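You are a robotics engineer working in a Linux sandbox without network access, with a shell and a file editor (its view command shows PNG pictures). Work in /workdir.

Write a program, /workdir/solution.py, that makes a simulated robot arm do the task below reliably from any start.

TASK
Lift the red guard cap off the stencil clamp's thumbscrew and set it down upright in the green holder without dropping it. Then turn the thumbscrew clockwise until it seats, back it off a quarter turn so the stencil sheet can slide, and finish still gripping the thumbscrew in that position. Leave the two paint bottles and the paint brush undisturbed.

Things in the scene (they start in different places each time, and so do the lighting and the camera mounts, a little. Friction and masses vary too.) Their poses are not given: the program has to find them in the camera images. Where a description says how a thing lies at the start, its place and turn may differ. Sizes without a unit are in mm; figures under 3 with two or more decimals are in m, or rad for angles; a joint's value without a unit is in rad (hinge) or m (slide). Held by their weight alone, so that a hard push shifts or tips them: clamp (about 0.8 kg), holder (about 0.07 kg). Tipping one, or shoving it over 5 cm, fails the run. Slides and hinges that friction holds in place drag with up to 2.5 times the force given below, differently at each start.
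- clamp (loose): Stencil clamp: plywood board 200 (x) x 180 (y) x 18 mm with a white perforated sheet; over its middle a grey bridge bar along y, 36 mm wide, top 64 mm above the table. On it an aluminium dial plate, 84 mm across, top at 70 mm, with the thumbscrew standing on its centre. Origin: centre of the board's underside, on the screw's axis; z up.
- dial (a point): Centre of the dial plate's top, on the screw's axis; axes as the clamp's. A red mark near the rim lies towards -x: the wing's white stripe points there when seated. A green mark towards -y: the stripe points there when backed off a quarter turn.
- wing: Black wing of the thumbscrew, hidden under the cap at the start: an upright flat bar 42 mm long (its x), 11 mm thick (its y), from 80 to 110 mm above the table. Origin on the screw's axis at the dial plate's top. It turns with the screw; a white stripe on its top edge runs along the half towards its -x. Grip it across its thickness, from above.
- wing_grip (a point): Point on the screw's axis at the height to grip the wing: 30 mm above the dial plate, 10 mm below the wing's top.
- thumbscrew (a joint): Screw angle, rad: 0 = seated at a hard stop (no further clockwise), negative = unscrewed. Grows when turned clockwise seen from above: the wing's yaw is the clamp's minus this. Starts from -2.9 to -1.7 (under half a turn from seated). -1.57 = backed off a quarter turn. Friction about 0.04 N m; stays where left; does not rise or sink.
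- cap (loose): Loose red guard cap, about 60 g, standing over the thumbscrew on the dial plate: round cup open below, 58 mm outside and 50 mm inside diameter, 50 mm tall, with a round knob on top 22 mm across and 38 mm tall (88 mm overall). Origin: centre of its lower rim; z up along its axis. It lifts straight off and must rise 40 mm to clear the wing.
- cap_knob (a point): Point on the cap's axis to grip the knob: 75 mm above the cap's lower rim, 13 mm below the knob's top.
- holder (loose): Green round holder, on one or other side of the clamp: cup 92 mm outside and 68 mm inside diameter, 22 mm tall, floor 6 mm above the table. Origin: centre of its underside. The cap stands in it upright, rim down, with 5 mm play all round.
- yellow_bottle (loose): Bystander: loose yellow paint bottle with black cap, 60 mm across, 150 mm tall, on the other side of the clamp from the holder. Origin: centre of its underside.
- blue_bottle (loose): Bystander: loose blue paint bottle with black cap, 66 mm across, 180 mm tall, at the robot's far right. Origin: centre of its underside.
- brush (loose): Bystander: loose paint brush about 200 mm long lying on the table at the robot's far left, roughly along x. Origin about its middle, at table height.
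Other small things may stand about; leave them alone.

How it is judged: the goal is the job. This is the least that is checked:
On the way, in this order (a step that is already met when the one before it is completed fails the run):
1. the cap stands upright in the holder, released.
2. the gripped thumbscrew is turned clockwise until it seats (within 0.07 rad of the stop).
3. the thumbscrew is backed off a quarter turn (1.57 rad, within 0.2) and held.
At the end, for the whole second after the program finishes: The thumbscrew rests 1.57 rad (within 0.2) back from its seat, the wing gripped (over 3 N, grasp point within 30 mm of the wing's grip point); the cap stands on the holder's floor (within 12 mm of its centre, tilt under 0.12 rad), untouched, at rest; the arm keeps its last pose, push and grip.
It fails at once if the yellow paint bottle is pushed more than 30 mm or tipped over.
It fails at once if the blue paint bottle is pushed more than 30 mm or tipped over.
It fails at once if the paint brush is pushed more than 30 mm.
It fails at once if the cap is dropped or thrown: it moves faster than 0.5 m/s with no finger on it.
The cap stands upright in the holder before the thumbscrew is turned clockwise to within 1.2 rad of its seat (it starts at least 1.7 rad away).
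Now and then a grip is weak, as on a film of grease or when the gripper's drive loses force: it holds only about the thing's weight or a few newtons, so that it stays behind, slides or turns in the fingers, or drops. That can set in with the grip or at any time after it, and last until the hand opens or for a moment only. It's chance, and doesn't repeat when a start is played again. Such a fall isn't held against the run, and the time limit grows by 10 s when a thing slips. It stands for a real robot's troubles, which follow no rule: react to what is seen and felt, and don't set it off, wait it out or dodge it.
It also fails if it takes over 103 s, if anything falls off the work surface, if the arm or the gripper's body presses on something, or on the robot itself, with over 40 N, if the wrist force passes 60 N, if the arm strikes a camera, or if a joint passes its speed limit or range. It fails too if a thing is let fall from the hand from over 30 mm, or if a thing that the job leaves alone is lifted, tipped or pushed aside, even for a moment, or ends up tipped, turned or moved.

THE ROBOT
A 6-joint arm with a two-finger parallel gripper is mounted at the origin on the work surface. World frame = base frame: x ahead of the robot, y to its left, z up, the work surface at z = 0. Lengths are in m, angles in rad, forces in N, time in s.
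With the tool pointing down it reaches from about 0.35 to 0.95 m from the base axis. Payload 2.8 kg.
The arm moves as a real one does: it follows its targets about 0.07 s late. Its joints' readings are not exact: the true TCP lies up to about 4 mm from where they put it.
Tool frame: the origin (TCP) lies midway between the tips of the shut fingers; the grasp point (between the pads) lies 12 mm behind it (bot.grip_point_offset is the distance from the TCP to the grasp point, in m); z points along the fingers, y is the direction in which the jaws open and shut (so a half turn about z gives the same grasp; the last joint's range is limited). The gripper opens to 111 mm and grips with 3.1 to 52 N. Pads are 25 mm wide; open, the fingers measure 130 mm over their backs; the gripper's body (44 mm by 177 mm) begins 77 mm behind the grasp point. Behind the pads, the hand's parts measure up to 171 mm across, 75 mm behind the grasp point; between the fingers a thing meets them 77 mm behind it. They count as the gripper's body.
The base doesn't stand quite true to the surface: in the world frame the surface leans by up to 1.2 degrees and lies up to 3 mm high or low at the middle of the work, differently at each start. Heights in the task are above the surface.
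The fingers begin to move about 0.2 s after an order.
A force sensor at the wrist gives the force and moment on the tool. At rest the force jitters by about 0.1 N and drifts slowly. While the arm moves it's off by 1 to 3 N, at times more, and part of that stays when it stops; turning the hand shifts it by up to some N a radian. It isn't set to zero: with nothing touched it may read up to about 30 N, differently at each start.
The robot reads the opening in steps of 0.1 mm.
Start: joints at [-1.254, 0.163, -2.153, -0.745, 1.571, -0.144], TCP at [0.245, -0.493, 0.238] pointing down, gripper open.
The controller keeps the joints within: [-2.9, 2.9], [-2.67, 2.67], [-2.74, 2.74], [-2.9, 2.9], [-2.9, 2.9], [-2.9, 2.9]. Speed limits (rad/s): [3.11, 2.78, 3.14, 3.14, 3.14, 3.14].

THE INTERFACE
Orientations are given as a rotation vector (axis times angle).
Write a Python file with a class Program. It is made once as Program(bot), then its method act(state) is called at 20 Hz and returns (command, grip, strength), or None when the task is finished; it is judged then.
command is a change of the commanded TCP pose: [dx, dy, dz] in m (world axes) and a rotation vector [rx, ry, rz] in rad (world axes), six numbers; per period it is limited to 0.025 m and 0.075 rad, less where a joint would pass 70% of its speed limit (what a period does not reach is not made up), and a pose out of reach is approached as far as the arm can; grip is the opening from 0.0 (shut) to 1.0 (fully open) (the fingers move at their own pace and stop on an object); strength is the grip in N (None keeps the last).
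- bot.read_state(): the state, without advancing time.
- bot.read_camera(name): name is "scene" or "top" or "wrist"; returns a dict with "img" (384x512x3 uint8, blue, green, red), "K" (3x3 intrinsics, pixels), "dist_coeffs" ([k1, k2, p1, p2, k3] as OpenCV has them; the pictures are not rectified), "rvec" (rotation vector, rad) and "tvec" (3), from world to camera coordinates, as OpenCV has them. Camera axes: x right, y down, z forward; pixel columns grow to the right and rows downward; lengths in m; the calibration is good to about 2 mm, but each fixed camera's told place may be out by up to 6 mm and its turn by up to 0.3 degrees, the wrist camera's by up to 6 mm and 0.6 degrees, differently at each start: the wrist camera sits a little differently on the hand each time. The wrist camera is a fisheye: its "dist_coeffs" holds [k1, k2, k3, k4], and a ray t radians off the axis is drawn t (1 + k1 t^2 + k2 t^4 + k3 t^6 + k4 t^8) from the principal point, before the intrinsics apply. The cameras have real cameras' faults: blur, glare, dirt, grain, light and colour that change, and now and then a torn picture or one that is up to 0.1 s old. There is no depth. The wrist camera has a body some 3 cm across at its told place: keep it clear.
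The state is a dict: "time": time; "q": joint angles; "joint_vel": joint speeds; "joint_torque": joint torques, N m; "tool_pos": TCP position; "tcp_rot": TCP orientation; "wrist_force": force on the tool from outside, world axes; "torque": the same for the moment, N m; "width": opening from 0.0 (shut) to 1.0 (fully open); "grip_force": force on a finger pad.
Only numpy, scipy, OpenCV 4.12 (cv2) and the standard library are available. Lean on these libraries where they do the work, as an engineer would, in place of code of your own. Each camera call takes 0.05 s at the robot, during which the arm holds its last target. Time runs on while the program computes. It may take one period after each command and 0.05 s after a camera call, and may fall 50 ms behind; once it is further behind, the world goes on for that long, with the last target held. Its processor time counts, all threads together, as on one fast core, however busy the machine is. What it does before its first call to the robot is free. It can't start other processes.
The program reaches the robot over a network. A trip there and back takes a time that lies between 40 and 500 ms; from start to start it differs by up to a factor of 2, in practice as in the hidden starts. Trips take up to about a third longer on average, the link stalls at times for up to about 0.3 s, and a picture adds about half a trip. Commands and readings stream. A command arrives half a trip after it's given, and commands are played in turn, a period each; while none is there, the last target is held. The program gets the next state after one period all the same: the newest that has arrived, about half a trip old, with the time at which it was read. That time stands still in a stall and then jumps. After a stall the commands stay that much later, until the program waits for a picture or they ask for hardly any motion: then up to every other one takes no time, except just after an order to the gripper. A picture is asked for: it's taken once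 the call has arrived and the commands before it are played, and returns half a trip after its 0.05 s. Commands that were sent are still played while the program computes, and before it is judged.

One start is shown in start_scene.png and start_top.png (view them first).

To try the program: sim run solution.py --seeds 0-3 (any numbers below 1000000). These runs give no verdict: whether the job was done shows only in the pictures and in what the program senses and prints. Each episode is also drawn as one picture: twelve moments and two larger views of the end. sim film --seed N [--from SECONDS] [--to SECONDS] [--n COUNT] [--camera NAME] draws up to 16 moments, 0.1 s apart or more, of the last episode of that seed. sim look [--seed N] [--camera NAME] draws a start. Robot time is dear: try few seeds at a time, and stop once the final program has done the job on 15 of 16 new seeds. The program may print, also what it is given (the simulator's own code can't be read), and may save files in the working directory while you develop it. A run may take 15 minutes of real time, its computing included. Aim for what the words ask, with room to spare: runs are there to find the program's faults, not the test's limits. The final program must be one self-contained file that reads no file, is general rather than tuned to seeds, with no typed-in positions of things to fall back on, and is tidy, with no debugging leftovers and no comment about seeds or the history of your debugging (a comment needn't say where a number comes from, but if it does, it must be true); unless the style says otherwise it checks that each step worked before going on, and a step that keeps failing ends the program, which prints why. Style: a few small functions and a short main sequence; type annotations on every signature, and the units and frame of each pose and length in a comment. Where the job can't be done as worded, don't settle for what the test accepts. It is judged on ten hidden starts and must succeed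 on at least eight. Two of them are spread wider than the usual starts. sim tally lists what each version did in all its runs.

View /workdir/start_scene.png

View /workdir/start_top.png

```bash
cd /workdir; ls -la; sim --help; sim run --help; sim look --help; sim film --help; python3 -V; nproc
```

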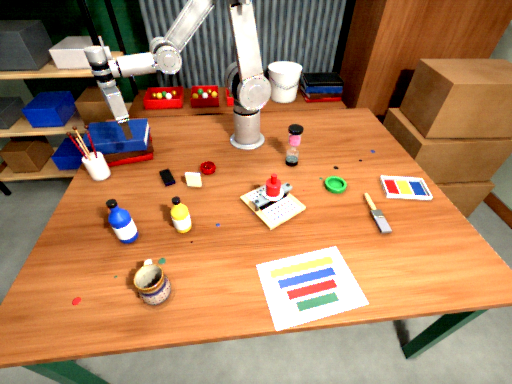

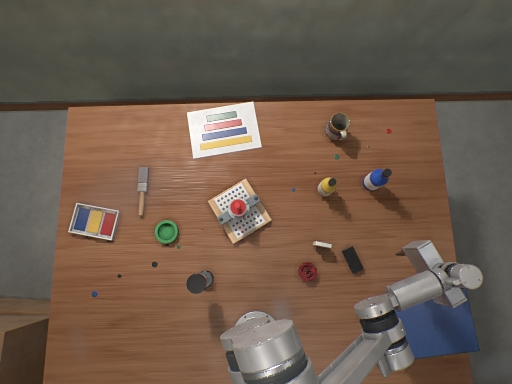

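```text
total 540
drwxr-xr-x  3 agent agent   4096 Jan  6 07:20 .
drwxr-xr-x 23 root  root    4096 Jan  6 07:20 ..
drwxr-xr-x  2 agent agent   4096 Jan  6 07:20 pics
-rw-r--r--  1 agent agent 302850 Jan  1  1970 start_scene.png
-rw-r--r--  1 agent agent 233898 Jan  1  1970 start_top.png
usage: sim [-h] {run,look,film,tally} ...

positional arguments:
  {run,look,film,tally}

options:
  -h, --help            show this help message and exit
usage: sim run [-h] [--seeds SEEDS] [--film] program

positional arguments:
  program

options:
  -h, --help     show this help message and exit
  --seeds SEEDS
  --film
usage: sim look [-h] [--seed SEED] [--camera CAMERA]

options:
  -h, --help       show this help message and exit
  --seed SEED
  --camera CAMERA
usage: sim film [-h] [--seed SEED] [--from START] [--to STOP] [--n N]
                [--camera CAMERA]

options:
  -h, --help       show this help message and exit
  --seed SEED
  --from START
  --to STOP
  --n N
  --camera CAMERA
Python 3.13.15
4
```

```bash
cd /workdir; ls pics; for s in 1 2 3 4 5 6; do sim look --seed $s --camera top; done; sim look --seed 1 --camera wrist; sim look --seed 1; sim tally; python3 -c "import cv2, scipy; print(cv2.__version__, scipy.__version__)"; python3 -c "import matplotlib"; ls pics
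```

```text
picture: /workdir/pics/look_1.png
picture: /workdir/pics/look_2.png
picture: /workdir/pics/look_3.png
picture: /workdir/pics/look_4.png
picture: /workdir/pics/look_5.png
picture: /workdir/pics/look_6.png
picture: /workdir/pics/look_7.png
picture: /workdir/pics/look_8.png
no runs yet
4.12.0 1.16.1
look_1.png
look_2.png
look_3.png
look_4.png
look_5.png
look_6.png
look_7.png
look_8.png
Traceback (most recent call last):
  File "<string>", line 1, in <module>
    import matplotlib
ModuleNotFoundError: No module named 'matplotlib'
```

```bash
cd /workdir; python3 -c "
import cv2,numpy as np
im=[cv2.imread(f'pics/look_{i}.png') for i in range(1,9)]
print([i.shape for i in im])
cv2.imwrite('m.png',np.vstack([np.hstack(im[0:3]),np.hstack(im[3:6])]))
"
```

View /workdir/m.png

View /workdir/pics/look_7.png

View /workdir/pics/look_8.png

```text
[(384, 512, 3), (384, 512, 3), (384, 512, 3), (384, 512, 3), (384, 512, 3), (384, 512, 3), (384, 512, 3), (384, 512, 3)]
```

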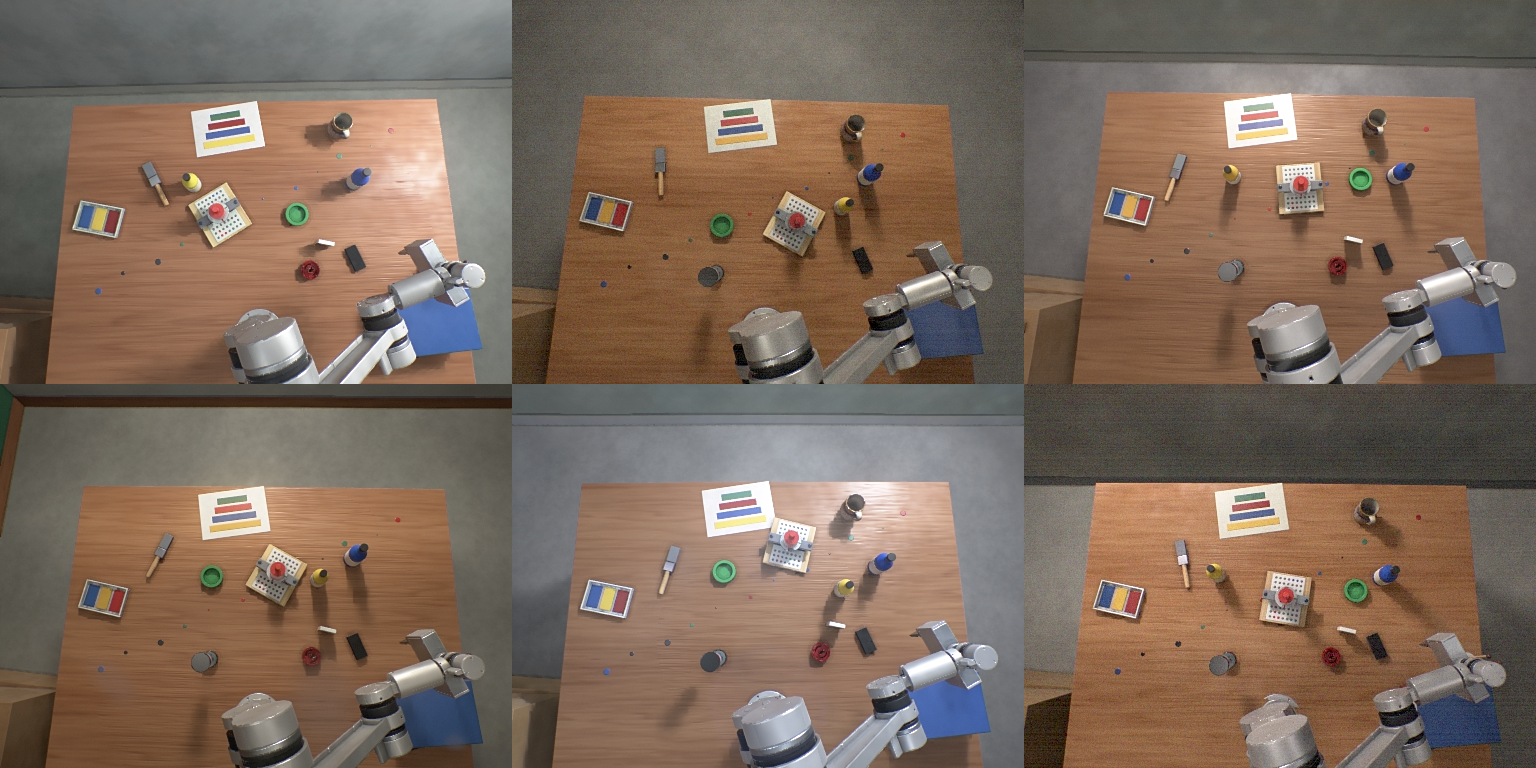

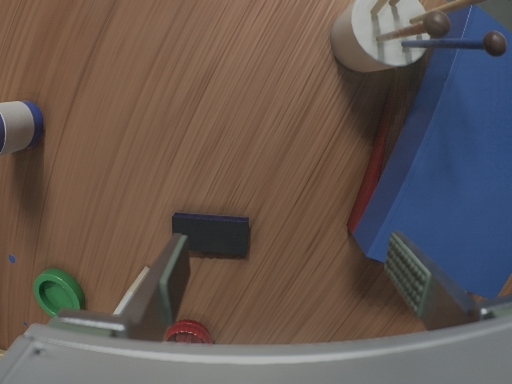

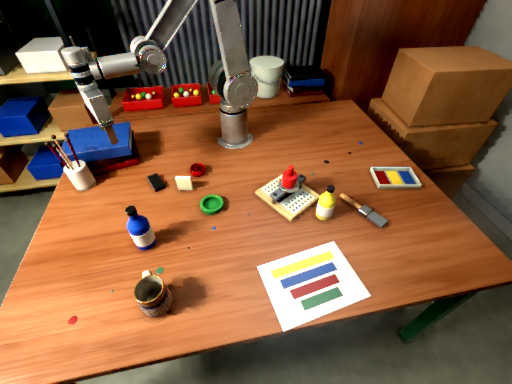

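```bash
cd /workdir; mkdir -p d; cat > probe0.py <<'E'
import numpy as np, cv2, pickle, time
from scipy.spatial.transform import Rotation as R
np.set_printoptions(precision=4, suppress=True)
class Program:
    def __init__(s, bot):
        s.bot=bot; s.n=0
        st=bot.read_state(); print(st, bot.grip_point_offset, [a for a in dir(bot) if a[0]!='_'])
        out={'st':st}
        for n in ['top','scene','wrist']:
            c=bot.read_camera(n); out[n]=c
            Rc=R.from_rotvec(np.ravel(c['rvec'])).as_matrix()
            print(n,{k:v for k,v in c.items() if k!='img'}, 'pos',-Rc.T@np.ravel(c['tvec']), bot.read_state()['time'])
        Rt=R.from_rotvec(st['tcp_rot']).as_matrix()
        print(Rt); print('cam in tool',Rt.T@(-Rc.T@np.ravel(c['tvec'])-st['tool_pos'])); print(Rt.T@Rc.T)
        pickle.dump(out,open('d/p0.pkl','wb'))
    def act(s,st):
        s.n+=1
        print(s.n,round(st['time'],3),st['tool_pos'],st['q'],st['wrist_force'],st['torque'],st['width'],st['grip_force'])
        if s.n>50: return None
        return [0,0,0.01 if s.n<=10 else 0,0,0,0.05 if 10<s.n<=20 else 0],(1.0 if s.n<10 else 0),20
E
sim run probe0.py --seeds 1
```

```text
seed 1: ran (5.14 s)
  peaks (forces smoothed over 0.04 s; joint_speed as a share of its limit): {'wrist_N': 1.84, 'joint_speed': 0.32}
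  printed:
    {'time': 0.0, 'q': array([-1.2544,  0.1631, -2.1538, -0.7445,  1.5708, -0.1444]), 'joint_vel': array([-0.0006,  0.0006, -0.0032, -0.0002,  0.0036,  0.003 ]), 'joint_torque': array([  0.5208, -22.8629,  16.6601,  -4.4174,   0.0677,   0.0533]), 'tool_pos': array([ 0.2444, -0.4922,  0.2378]), 'tcp_rot': array([-2.6691,  1.6549,  0.002 ]), 'wrist_force': array([  1.576 , -10.2532,  -4.6242]), 'torque': array([ 0.0314,  0.011 , -0.0011]), 'grip_force': 0.0, 'width': 1.0003604902667629} 0.0115 ['MotionError', 'grip_point_offset', 'read_camera', 'read_state']
    top {'K': array([[312.56 ,   0.   , 259.212],
           [  0.   , 312.12 , 193.892],
           [  0.   ,   0.   ,   1.   ]]), 'dist_coeffs': array([-0.0551,  0.0623, -0.0006,  0.0009, -0.0206]), 'rvec': array([ 2.1096, -2.153 ,  0.1837]), 'tvec': array([0.0061, 0.5264, 1.1838])} pos [ 0.316  -0.0026  1.2565] 0.2833
    scene {'K': array([[265.7067,   0.    , 255.5   ],
           [  0.    , 265.7067, 191.5   ],
           [  0.    ,   0.    ,   1.    ]]), 'dist_coeffs': array([0.0016, 0.    , 0.    , 0.    , 0.    ]), 'rvec': array([ 1.892 ,  1.5457, -0.6512]), 'tvec': array([-0.1053, -0.2772,  1.3972])} pos [ 1.1915 -0.137   0.7757] 0.6667
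    wrist {'K': array([[335.44,   0.  , 255.5 ],
           [  0.  , 335.2 , 191.5 ],
           [  0.  ,   0.  ,   1.  ]]), 'dist_coeffs': array([-0.012,  0.   ,  0.   ,  0.   ]), 'rvec': array([-0.6952,  2.9625,  0.4412]), 'tvec': array([0.0222, 0.4881, 0.5671])} pos [ 0.3008 -0.5563  0.4004] 1.05
    [[ 0.4447 -0.8957 -0.0005]
     [-0.8957 -0.4447  0.0015]
     [-0.0016 -0.0002 -1.    ]]
    cam in tool [ 0.0823 -0.0221 -0.1627]
    [[ 0.0001 -0.9571 -0.2897]
     [ 1.      0.0002 -0.0003]
     [ 0.0003 -0.2897  0.9571]]
    1 1.05 [ 0.2444 -0.4922  0.2378] [-1.2544  0.1631 -2.1538 -0.7445  1.5708 -0.1444] [  1.5831 -10.3003  -4.6446] [ 0.0297  0.0107 -0.0008] 1.0003604902667629 0.0
    2 1.075 [ 0.2444 -0.4922  0.2378] [-1.2544  0.1631 -2.1538 -0.7445  1.5708 -0.1444] [  1.594  -10.1592  -4.6016] [ 0.0223 -0.0014 -0.0134] 1.0003604902667629 0.0
    3 1.125 [ 0.2444 -0.4922  0.2378] [-1.2544  0.1631 -2.1538 -0.7445  1.5708 -0.1444] [  1.6273 -10.2022  -4.6642] [ 0.0255  0.0046 -0.007 ] 1.0003604902667629 0.0
    4 1.242 [ 0.2444 -0.4922  0.2378] [-1.2544  0.1631 -2.1538 -0.7445  1.5708 -0.1444] [  1.5953 -10.2437  -4.588 ] [0.0269 0.01   0.003 ] 1.0003604902667629 0.0
    5 1.283 [ 0.2444 -0.4922  0.2378] [-1.2544  0.1631 -2.1538 -0.7445  1.5708 -0.1444] [  1.5449 -10.2011  -4.627 ] [ 0.0178  0.0039 -0.0109] 1.0003604902667629 0.0
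    6 1.35 [ 0.2444 -0.4922  0.2378] [-1.2544  0.1631 -2.1538 -0.7445  1.5708 -0.1444] [  1.5987 -10.332   -4.6264] [ 0.0189  0.0037 -0.0081] 1.0003604902667629 0.0
    7 1.4 [ 0.2441 -0.4912  0.2378] [-1.2544  0.1612 -2.1521 -0.7361  1.5708 -0.1444] [  2.1754 -10.1105  -6.0128] [ 0.0098 -0.0092 -0.0013] 1.0003604902667629 0.0
    8 1.433 [ 0.2437 -0.49    0.2394] [-1.2544  0.1559 -2.1467 -0.7183  1.5708 -0.1444] [ 3.1987 -8.7967 -8.0612] [ 0.0371  0.0169 -0.0053] 1.0003604902667629 0.0
    9 1.45 [ 0.2435 -0.4896  0.2412] [-1.2544  0.1519 -2.1428 -0.7077  1.5708 -0.1444] [ 2.8207 -9.0704 -7.4401] [ 0.0406 -0.0069  0.0058] 1.0003604902667629 0.0
    10 1.5 [ 0.2436 -0.4896  0.2501] [-1.2544  0.1357 -2.1281 -0.6754  1.5708 -0.1444] [  1.57   -10.0863  -6.2097] [ 0.022  -0.0039 -0.0051] 1.0003604902667629 0.0
    11 1.6 [ 0.2441 -0.4913  0.2742] [-1.2544  0.0969 -2.0939 -0.6117  1.5708 -0.1444] [ 0.7595 -8.0407 -5.8737] [ 0.0218  0.0008 -0.0027] 1.0003604902667629 0.0
    12 1.65 [ 0.2444 -0.492   0.2848] [-1.2544  0.0809 -2.0799 -0.5879  1.5708 -0.1444] [ 0.8478 -8.6145 -4.0875] [-0.0014  0.0002 -0.0128] 1.0003604902667629 0.0
    13 1.7 [ 0.2443 -0.4918  0.2929] [-1.2544  0.0683 -2.0662 -0.5613  1.5708 -0.1444] [  0.759  -10.6614  -5.19  ] [0.0247 0.0052 0.0021] 1.0003604902667629 0.0
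    14 1.733 [ 0.2442 -0.4914  0.2981] [-1.2544  0.0605 -2.0555 -0.5405  1.5708 -0.1444] [ 1.3562 -9.4358 -5.74  ] [ 0.0289  0.0166 -0.0056] 1.0003604902667629 0.0
    15 1.783 [ 0.2441 -0.4913  0.3069] [-1.2544  0.0486 -2.0376 -0.5086  1.5708 -0.1444] [ 0.6426 -9.3939 -4.4065] [0.0355 0.0103 0.0013] 1.0003604902667629 0.0
    16 1.85 [ 0.2442 -0.4916  0.3201] [-1.2544  0.0326 -2.0118 -0.4668  1.5708 -0.1444] [ 2.3472 -9.5202 -2.3308] [ 0.0173 -0.0033 -0.0056] 1.0003604902667629 0.0
    17 1.9 [ 0.2444 -0.4921  0.3301] [-1.2544  0.0213 -1.9933 -0.4395  1.5708 -0.149 ] [ 2.0844 -9.5706 -2.2423] [ 0.038   0.0012 -0.034 ] 1.0003604902667629 0.0
    18 1.942 [ 0.2446 -0.4928  0.3362] [-1.2544  0.0147 -1.9848 -0.4301  1.5708 -0.178 ] [ 3.5798 -8.5874 -3.1775] [ 0.0166 -0.0009 -0.0026] 1.0003604902667629 0.0
    19 1.992 [ 0.2447 -0.493   0.3386] [-1.2544  0.0116 -1.9824 -0.4274  1.5708 -0.222 ] [ 1.6603 -9.7592 -3.3126] [ 0.0303  0.0146 -0.013 ] 1.0003604902667629 0.0
    20 2.05 [ 0.2445 -0.4925  0.3382] [-1.2544  0.0115 -1.9825 -0.4254  1.5708 -0.2783] [ 2.036  -9.5809 -4.3849] [ 0.0346  0.0045 -0.0119] 0.9763518385003604 0.0
    21 2.1 [ 0.2445 -0.4924  0.3381] [-1.2544  0.0115 -1.9825 -0.425   1.5708 -0.3277] [ 2.14   -9.4237 -4.8568] [ 0.0288  0.0192 -0.0162] 0.9313356164383562 0.0
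    22 2.125 [ 0.2445 -0.4924  0.3381] [-1.2544  0.0115 -1.9825 -0.425   1.5708 -0.3526] [ 1.731  -8.6092 -4.6645] [ 0.026   0.0198 -0.0318] 0.9063266041816871 0.0
    23 2.175 [ 0.2445 -0.4924  0.3381] [-1.2544  0.0115 -1.9825 -0.425   1.5708 -0.4025] [ 3.492 -8.28  -5.183] [ 0.0367  0.0312 -0.0317] 0.8533074981975487 0.0
    24 2.233 [ 0.2445 -0.4924  0.3381] [-1.2544  0.0115 -1.9825 -0.425   1.5708 -0.4608] [ 4.0627 -8.8592 -5.1719] [ 0.0287  0.0144 -0.0359] 0.7892844268204758 0.0
    25 2.283 [ 0.2445 -0.4924  0.3381] [-1.2544  0.0115 -1.9825 -0.425   1.5708 -0.5108] [ 3.3025 -8.76   -3.8491] [ 0.0166  0.0413 -0.0384] 0.734264599855804 0.0
    26 2.308 [ 0.2445 -0.4924  0.3381] [-1.2544  0.0115 -1.9825 -0.425   1.5708 -0.5358] [ 3.3516 -8.9841 -4.0171] [ 0.0225  0.0223 -0.0408] 0.7062545061283345 0.0
    27 2.358 [ 0.2445 -0.4924  0.3381] [-1.2544  0.0115 -1.9825 -0.425   1.5708 -0.5858] [ 2.7131 -8.7148 -4.3051] [ 0.0178  0.0339 -0.0482] 0.6512346791636626 0.0
    28 2.45 [ 0.2445 -0.4924  0.3381] [-1.2544  0.0115 -1.9825 -0.425   1.5708 -0.635 ] [ 2.702  -8.8511 -4.564 ] [ 0.024   0.0356 -0.0506] 0.5491979091564527 0.0
    29 2.492 [ 0.2445 -0.4924  0.3381] [-1.2544  0.0115 -1.9825 -0.425   1.5708 -0.64  ] [ 2.7286 -8.3965 -4.7669] [ 0.0175  0.0326 -0.0469] 0.5031813266041817 0.0
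    30 2.542 [ 0.2444 -0.4922  0.3379] [-1.2544  0.0115 -1.9825 -0.4241  1.5708 -0.6422] [ 2.5263 -8.4021 -4.8053] [ 0.0182  0.0423 -0.0629] 0.44816149963950974 0.0
    31 2.575 [ 0.2443 -0.492   0.3377] [-1.2544  0.0115 -1.9825 -0.4231  1.5708 -0.6428] [ 2.7886 -8.2968 -4.8307] [ 0.018   0.028  -0.0586] 0.4111481614996395 0.0
    32 2.625 [ 0.2443 -0.4919  0.3375] [-1.2544  0.0115 -1.9825 -0.4224  1.5708 -0.6433] [ 2.7342 -8.4463 -4.6963] [ 0.0159  0.034  -0.0556] 0.3551279740447008 0.0
    33 2.675 [ 0.2443 -0.4918  0.3375] [-1.2544  0.0115 -1.9825 -0.4221  1.5708 -0.6436] [ 2.8499 -8.6453 -4.6878] [ 0.024   0.0314 -0.0549] 0.30010814708002886 0.0
    34 2.725 [ 0.2443 -0.4918  0.3375] [-1.2544  0.0115 -1.9823 -0.4218  1.5708 -0.6438] [ 2.7316 -8.7423 -5.1928] [ 0.0357  0.03   -0.0546] 0.2440879596250901 0.0
    35 2.8 [ 0.2444 -0.4922  0.3382] [-1.2544  0.0115 -1.9809 -0.4215  1.5708 -0.6439] [ 2.6026 -8.5699 -4.4063] [ 0.0139  0.0412 -0.0481] 0.16105803893294882 0.0
    36 2.85 [ 0.2445 -0.4924  0.3385] [-1.2544  0.0115 -1.9803 -0.4214  1.5708 -0.644 ] [ 2.8616 -8.6052 -4.5956] [ 0.0098  0.0343 -0.0578] 0.10603821196827685 0.0
    37 2.9 [ 0.2445 -0.4925  0.3386] [-1.2544  0.0115 -1.98   -0.4212  1.5708 -0.6441] [ 2.5811 -8.5687 -4.7786] [ 0.0249  0.0259 -0.043 ] 0.0510183850036049 0.0
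    38 2.95 [ 0.2445 -0.4925  0.3386] [-1.2544  0.0115 -1.9799 -0.4211  1.5708 -0.6441] [ 2.5386 -8.5756 -4.7858] [ 0.0131  0.0395 -0.0642] 0.01800648882480173 0.0
    39 3.0 [ 0.2445 -0.4925  0.3387] [-1.2544  0.0115 -1.9798 -0.421   1.5708 -0.6442] [ 2.4085 -8.6197 -4.6581] [ 0.0239  0.034  -0.0611] 0.006002162941600577 0.0
    40 3.05 [ 0.2445 -0.4925  0.3387] [-1.2544  0.0115 -1.9797 -0.4209  1.5708 -0.6442] [ 2.6289 -8.6528 -4.7208] [ 0.0334  0.0315 -0.0632] 0.004001441961067051 0.0
    41 3.05 [ 0.2445 -0.4925  0.3387] [-1.2544  0.0115 -1.9797 -0.4209  1.5708 -0.6442] [ 2.6289 -8.6528 -4.7208] [ 0.0334  0.0315 -0.0632] 0.004001441961067051 0.0
    42 3.1 [ 0.2445 -0.4925  0.3387] [-1.2544  0.0115 -1.9796 -0.4208  1.5708 -0.6443] [ 2.4904 -8.52   -4.6184] [ 0.0315  0.037  -0.0557] 0.004001441961067051 0.0
    43 3.15 [ 0.2445 -0.4926  0.3388] [-1.2544  0.0115 -1.9795 -0.4208  1.5708 -0.6443] [ 2.6958 -8.5015 -4.6054] [ 0.0187  0.0314 -0.0575] 0.004001441961067051 0.0
    44 3.175 [ 0.2445 -0.4926  0.3388] [-1.2544  0.0115 -1.9795 -0.4208  1.5708 -0.6443] [ 2.6613 -8.527  -4.6894] [ 0.0155  0.0273 -0.0498] 0.004001441961067051 0.0
    45 3.225 [ 0.2445 -0.4926  0.3388] [-1.2544  0.0115 -1.9794 -0.4207  1.5708 -0.6443] [ 2.763  -8.5935 -4.7173] [ 0.0187  0.0308 -0.0529] 0.004001441961067051 0.0
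    46 3.342 [ 0.2445 -0.4926  0.3388] [-1.2544  0.0115 -1.9794 -0.4207  1.5708 -0.6443] [ 2.6116 -8.4381 -4.7248] [ 0.0204  0.0234 -0.0495] 0.004001441961067051 0.0
    47 3.392 [ 0.2445 -0.4926  0.3388] [-1.2544  0.0115 -1.9794 -0.4207  1.5708 -0.6443] [ 2.6088 -8.5457 -4.6917] [ 0.0159  0.0396 -0.0459] 0.004001441961067051 0.0
    48 3.45 [ 0.2445 -0.4926  0.3388] [-1.2544  0.0115 -1.9793 -0.4207  1.5708 -0.6444] [ 2.5536 -8.388  -4.6558] [ 0.0195  0.0344 -0.0547] 0.004001441961067051 0.0
    49 3.5 [ 0.2445 -0.4926  0.3388] [-1.2544  0.0115 -1.9793 -0.4206  1.5708 -0.6444] [ 2.6334 -8.4067 -4.704 ] [ 0.0206  0.0342 -0.0602] 0.004001441961067051 0.0
    50 3.533 [ 0.2445 -0.4926  0.3388] [-1.2544  0.0115 -1.9793 -0.4206  1.5708 -0.6444] [ 2.5589 -8.4748 -4.6438] [ 0.0185  0.0259 -0.0542] 0.004001441961067051 0.0
    51 3.583 [ 0.2445 -0.4926  0.3388] [-1.2544  0.0115 -1.9793 -0.4206  1.5708 -0.6444] [ 2.5639 -8.5062 -4.7913] [ 0.0163  0.0355 -0.0568] 0.004001441961067051 0.0
seed 1 drawn, picture: /workdir/pics/film_1_1.png
1 run
```

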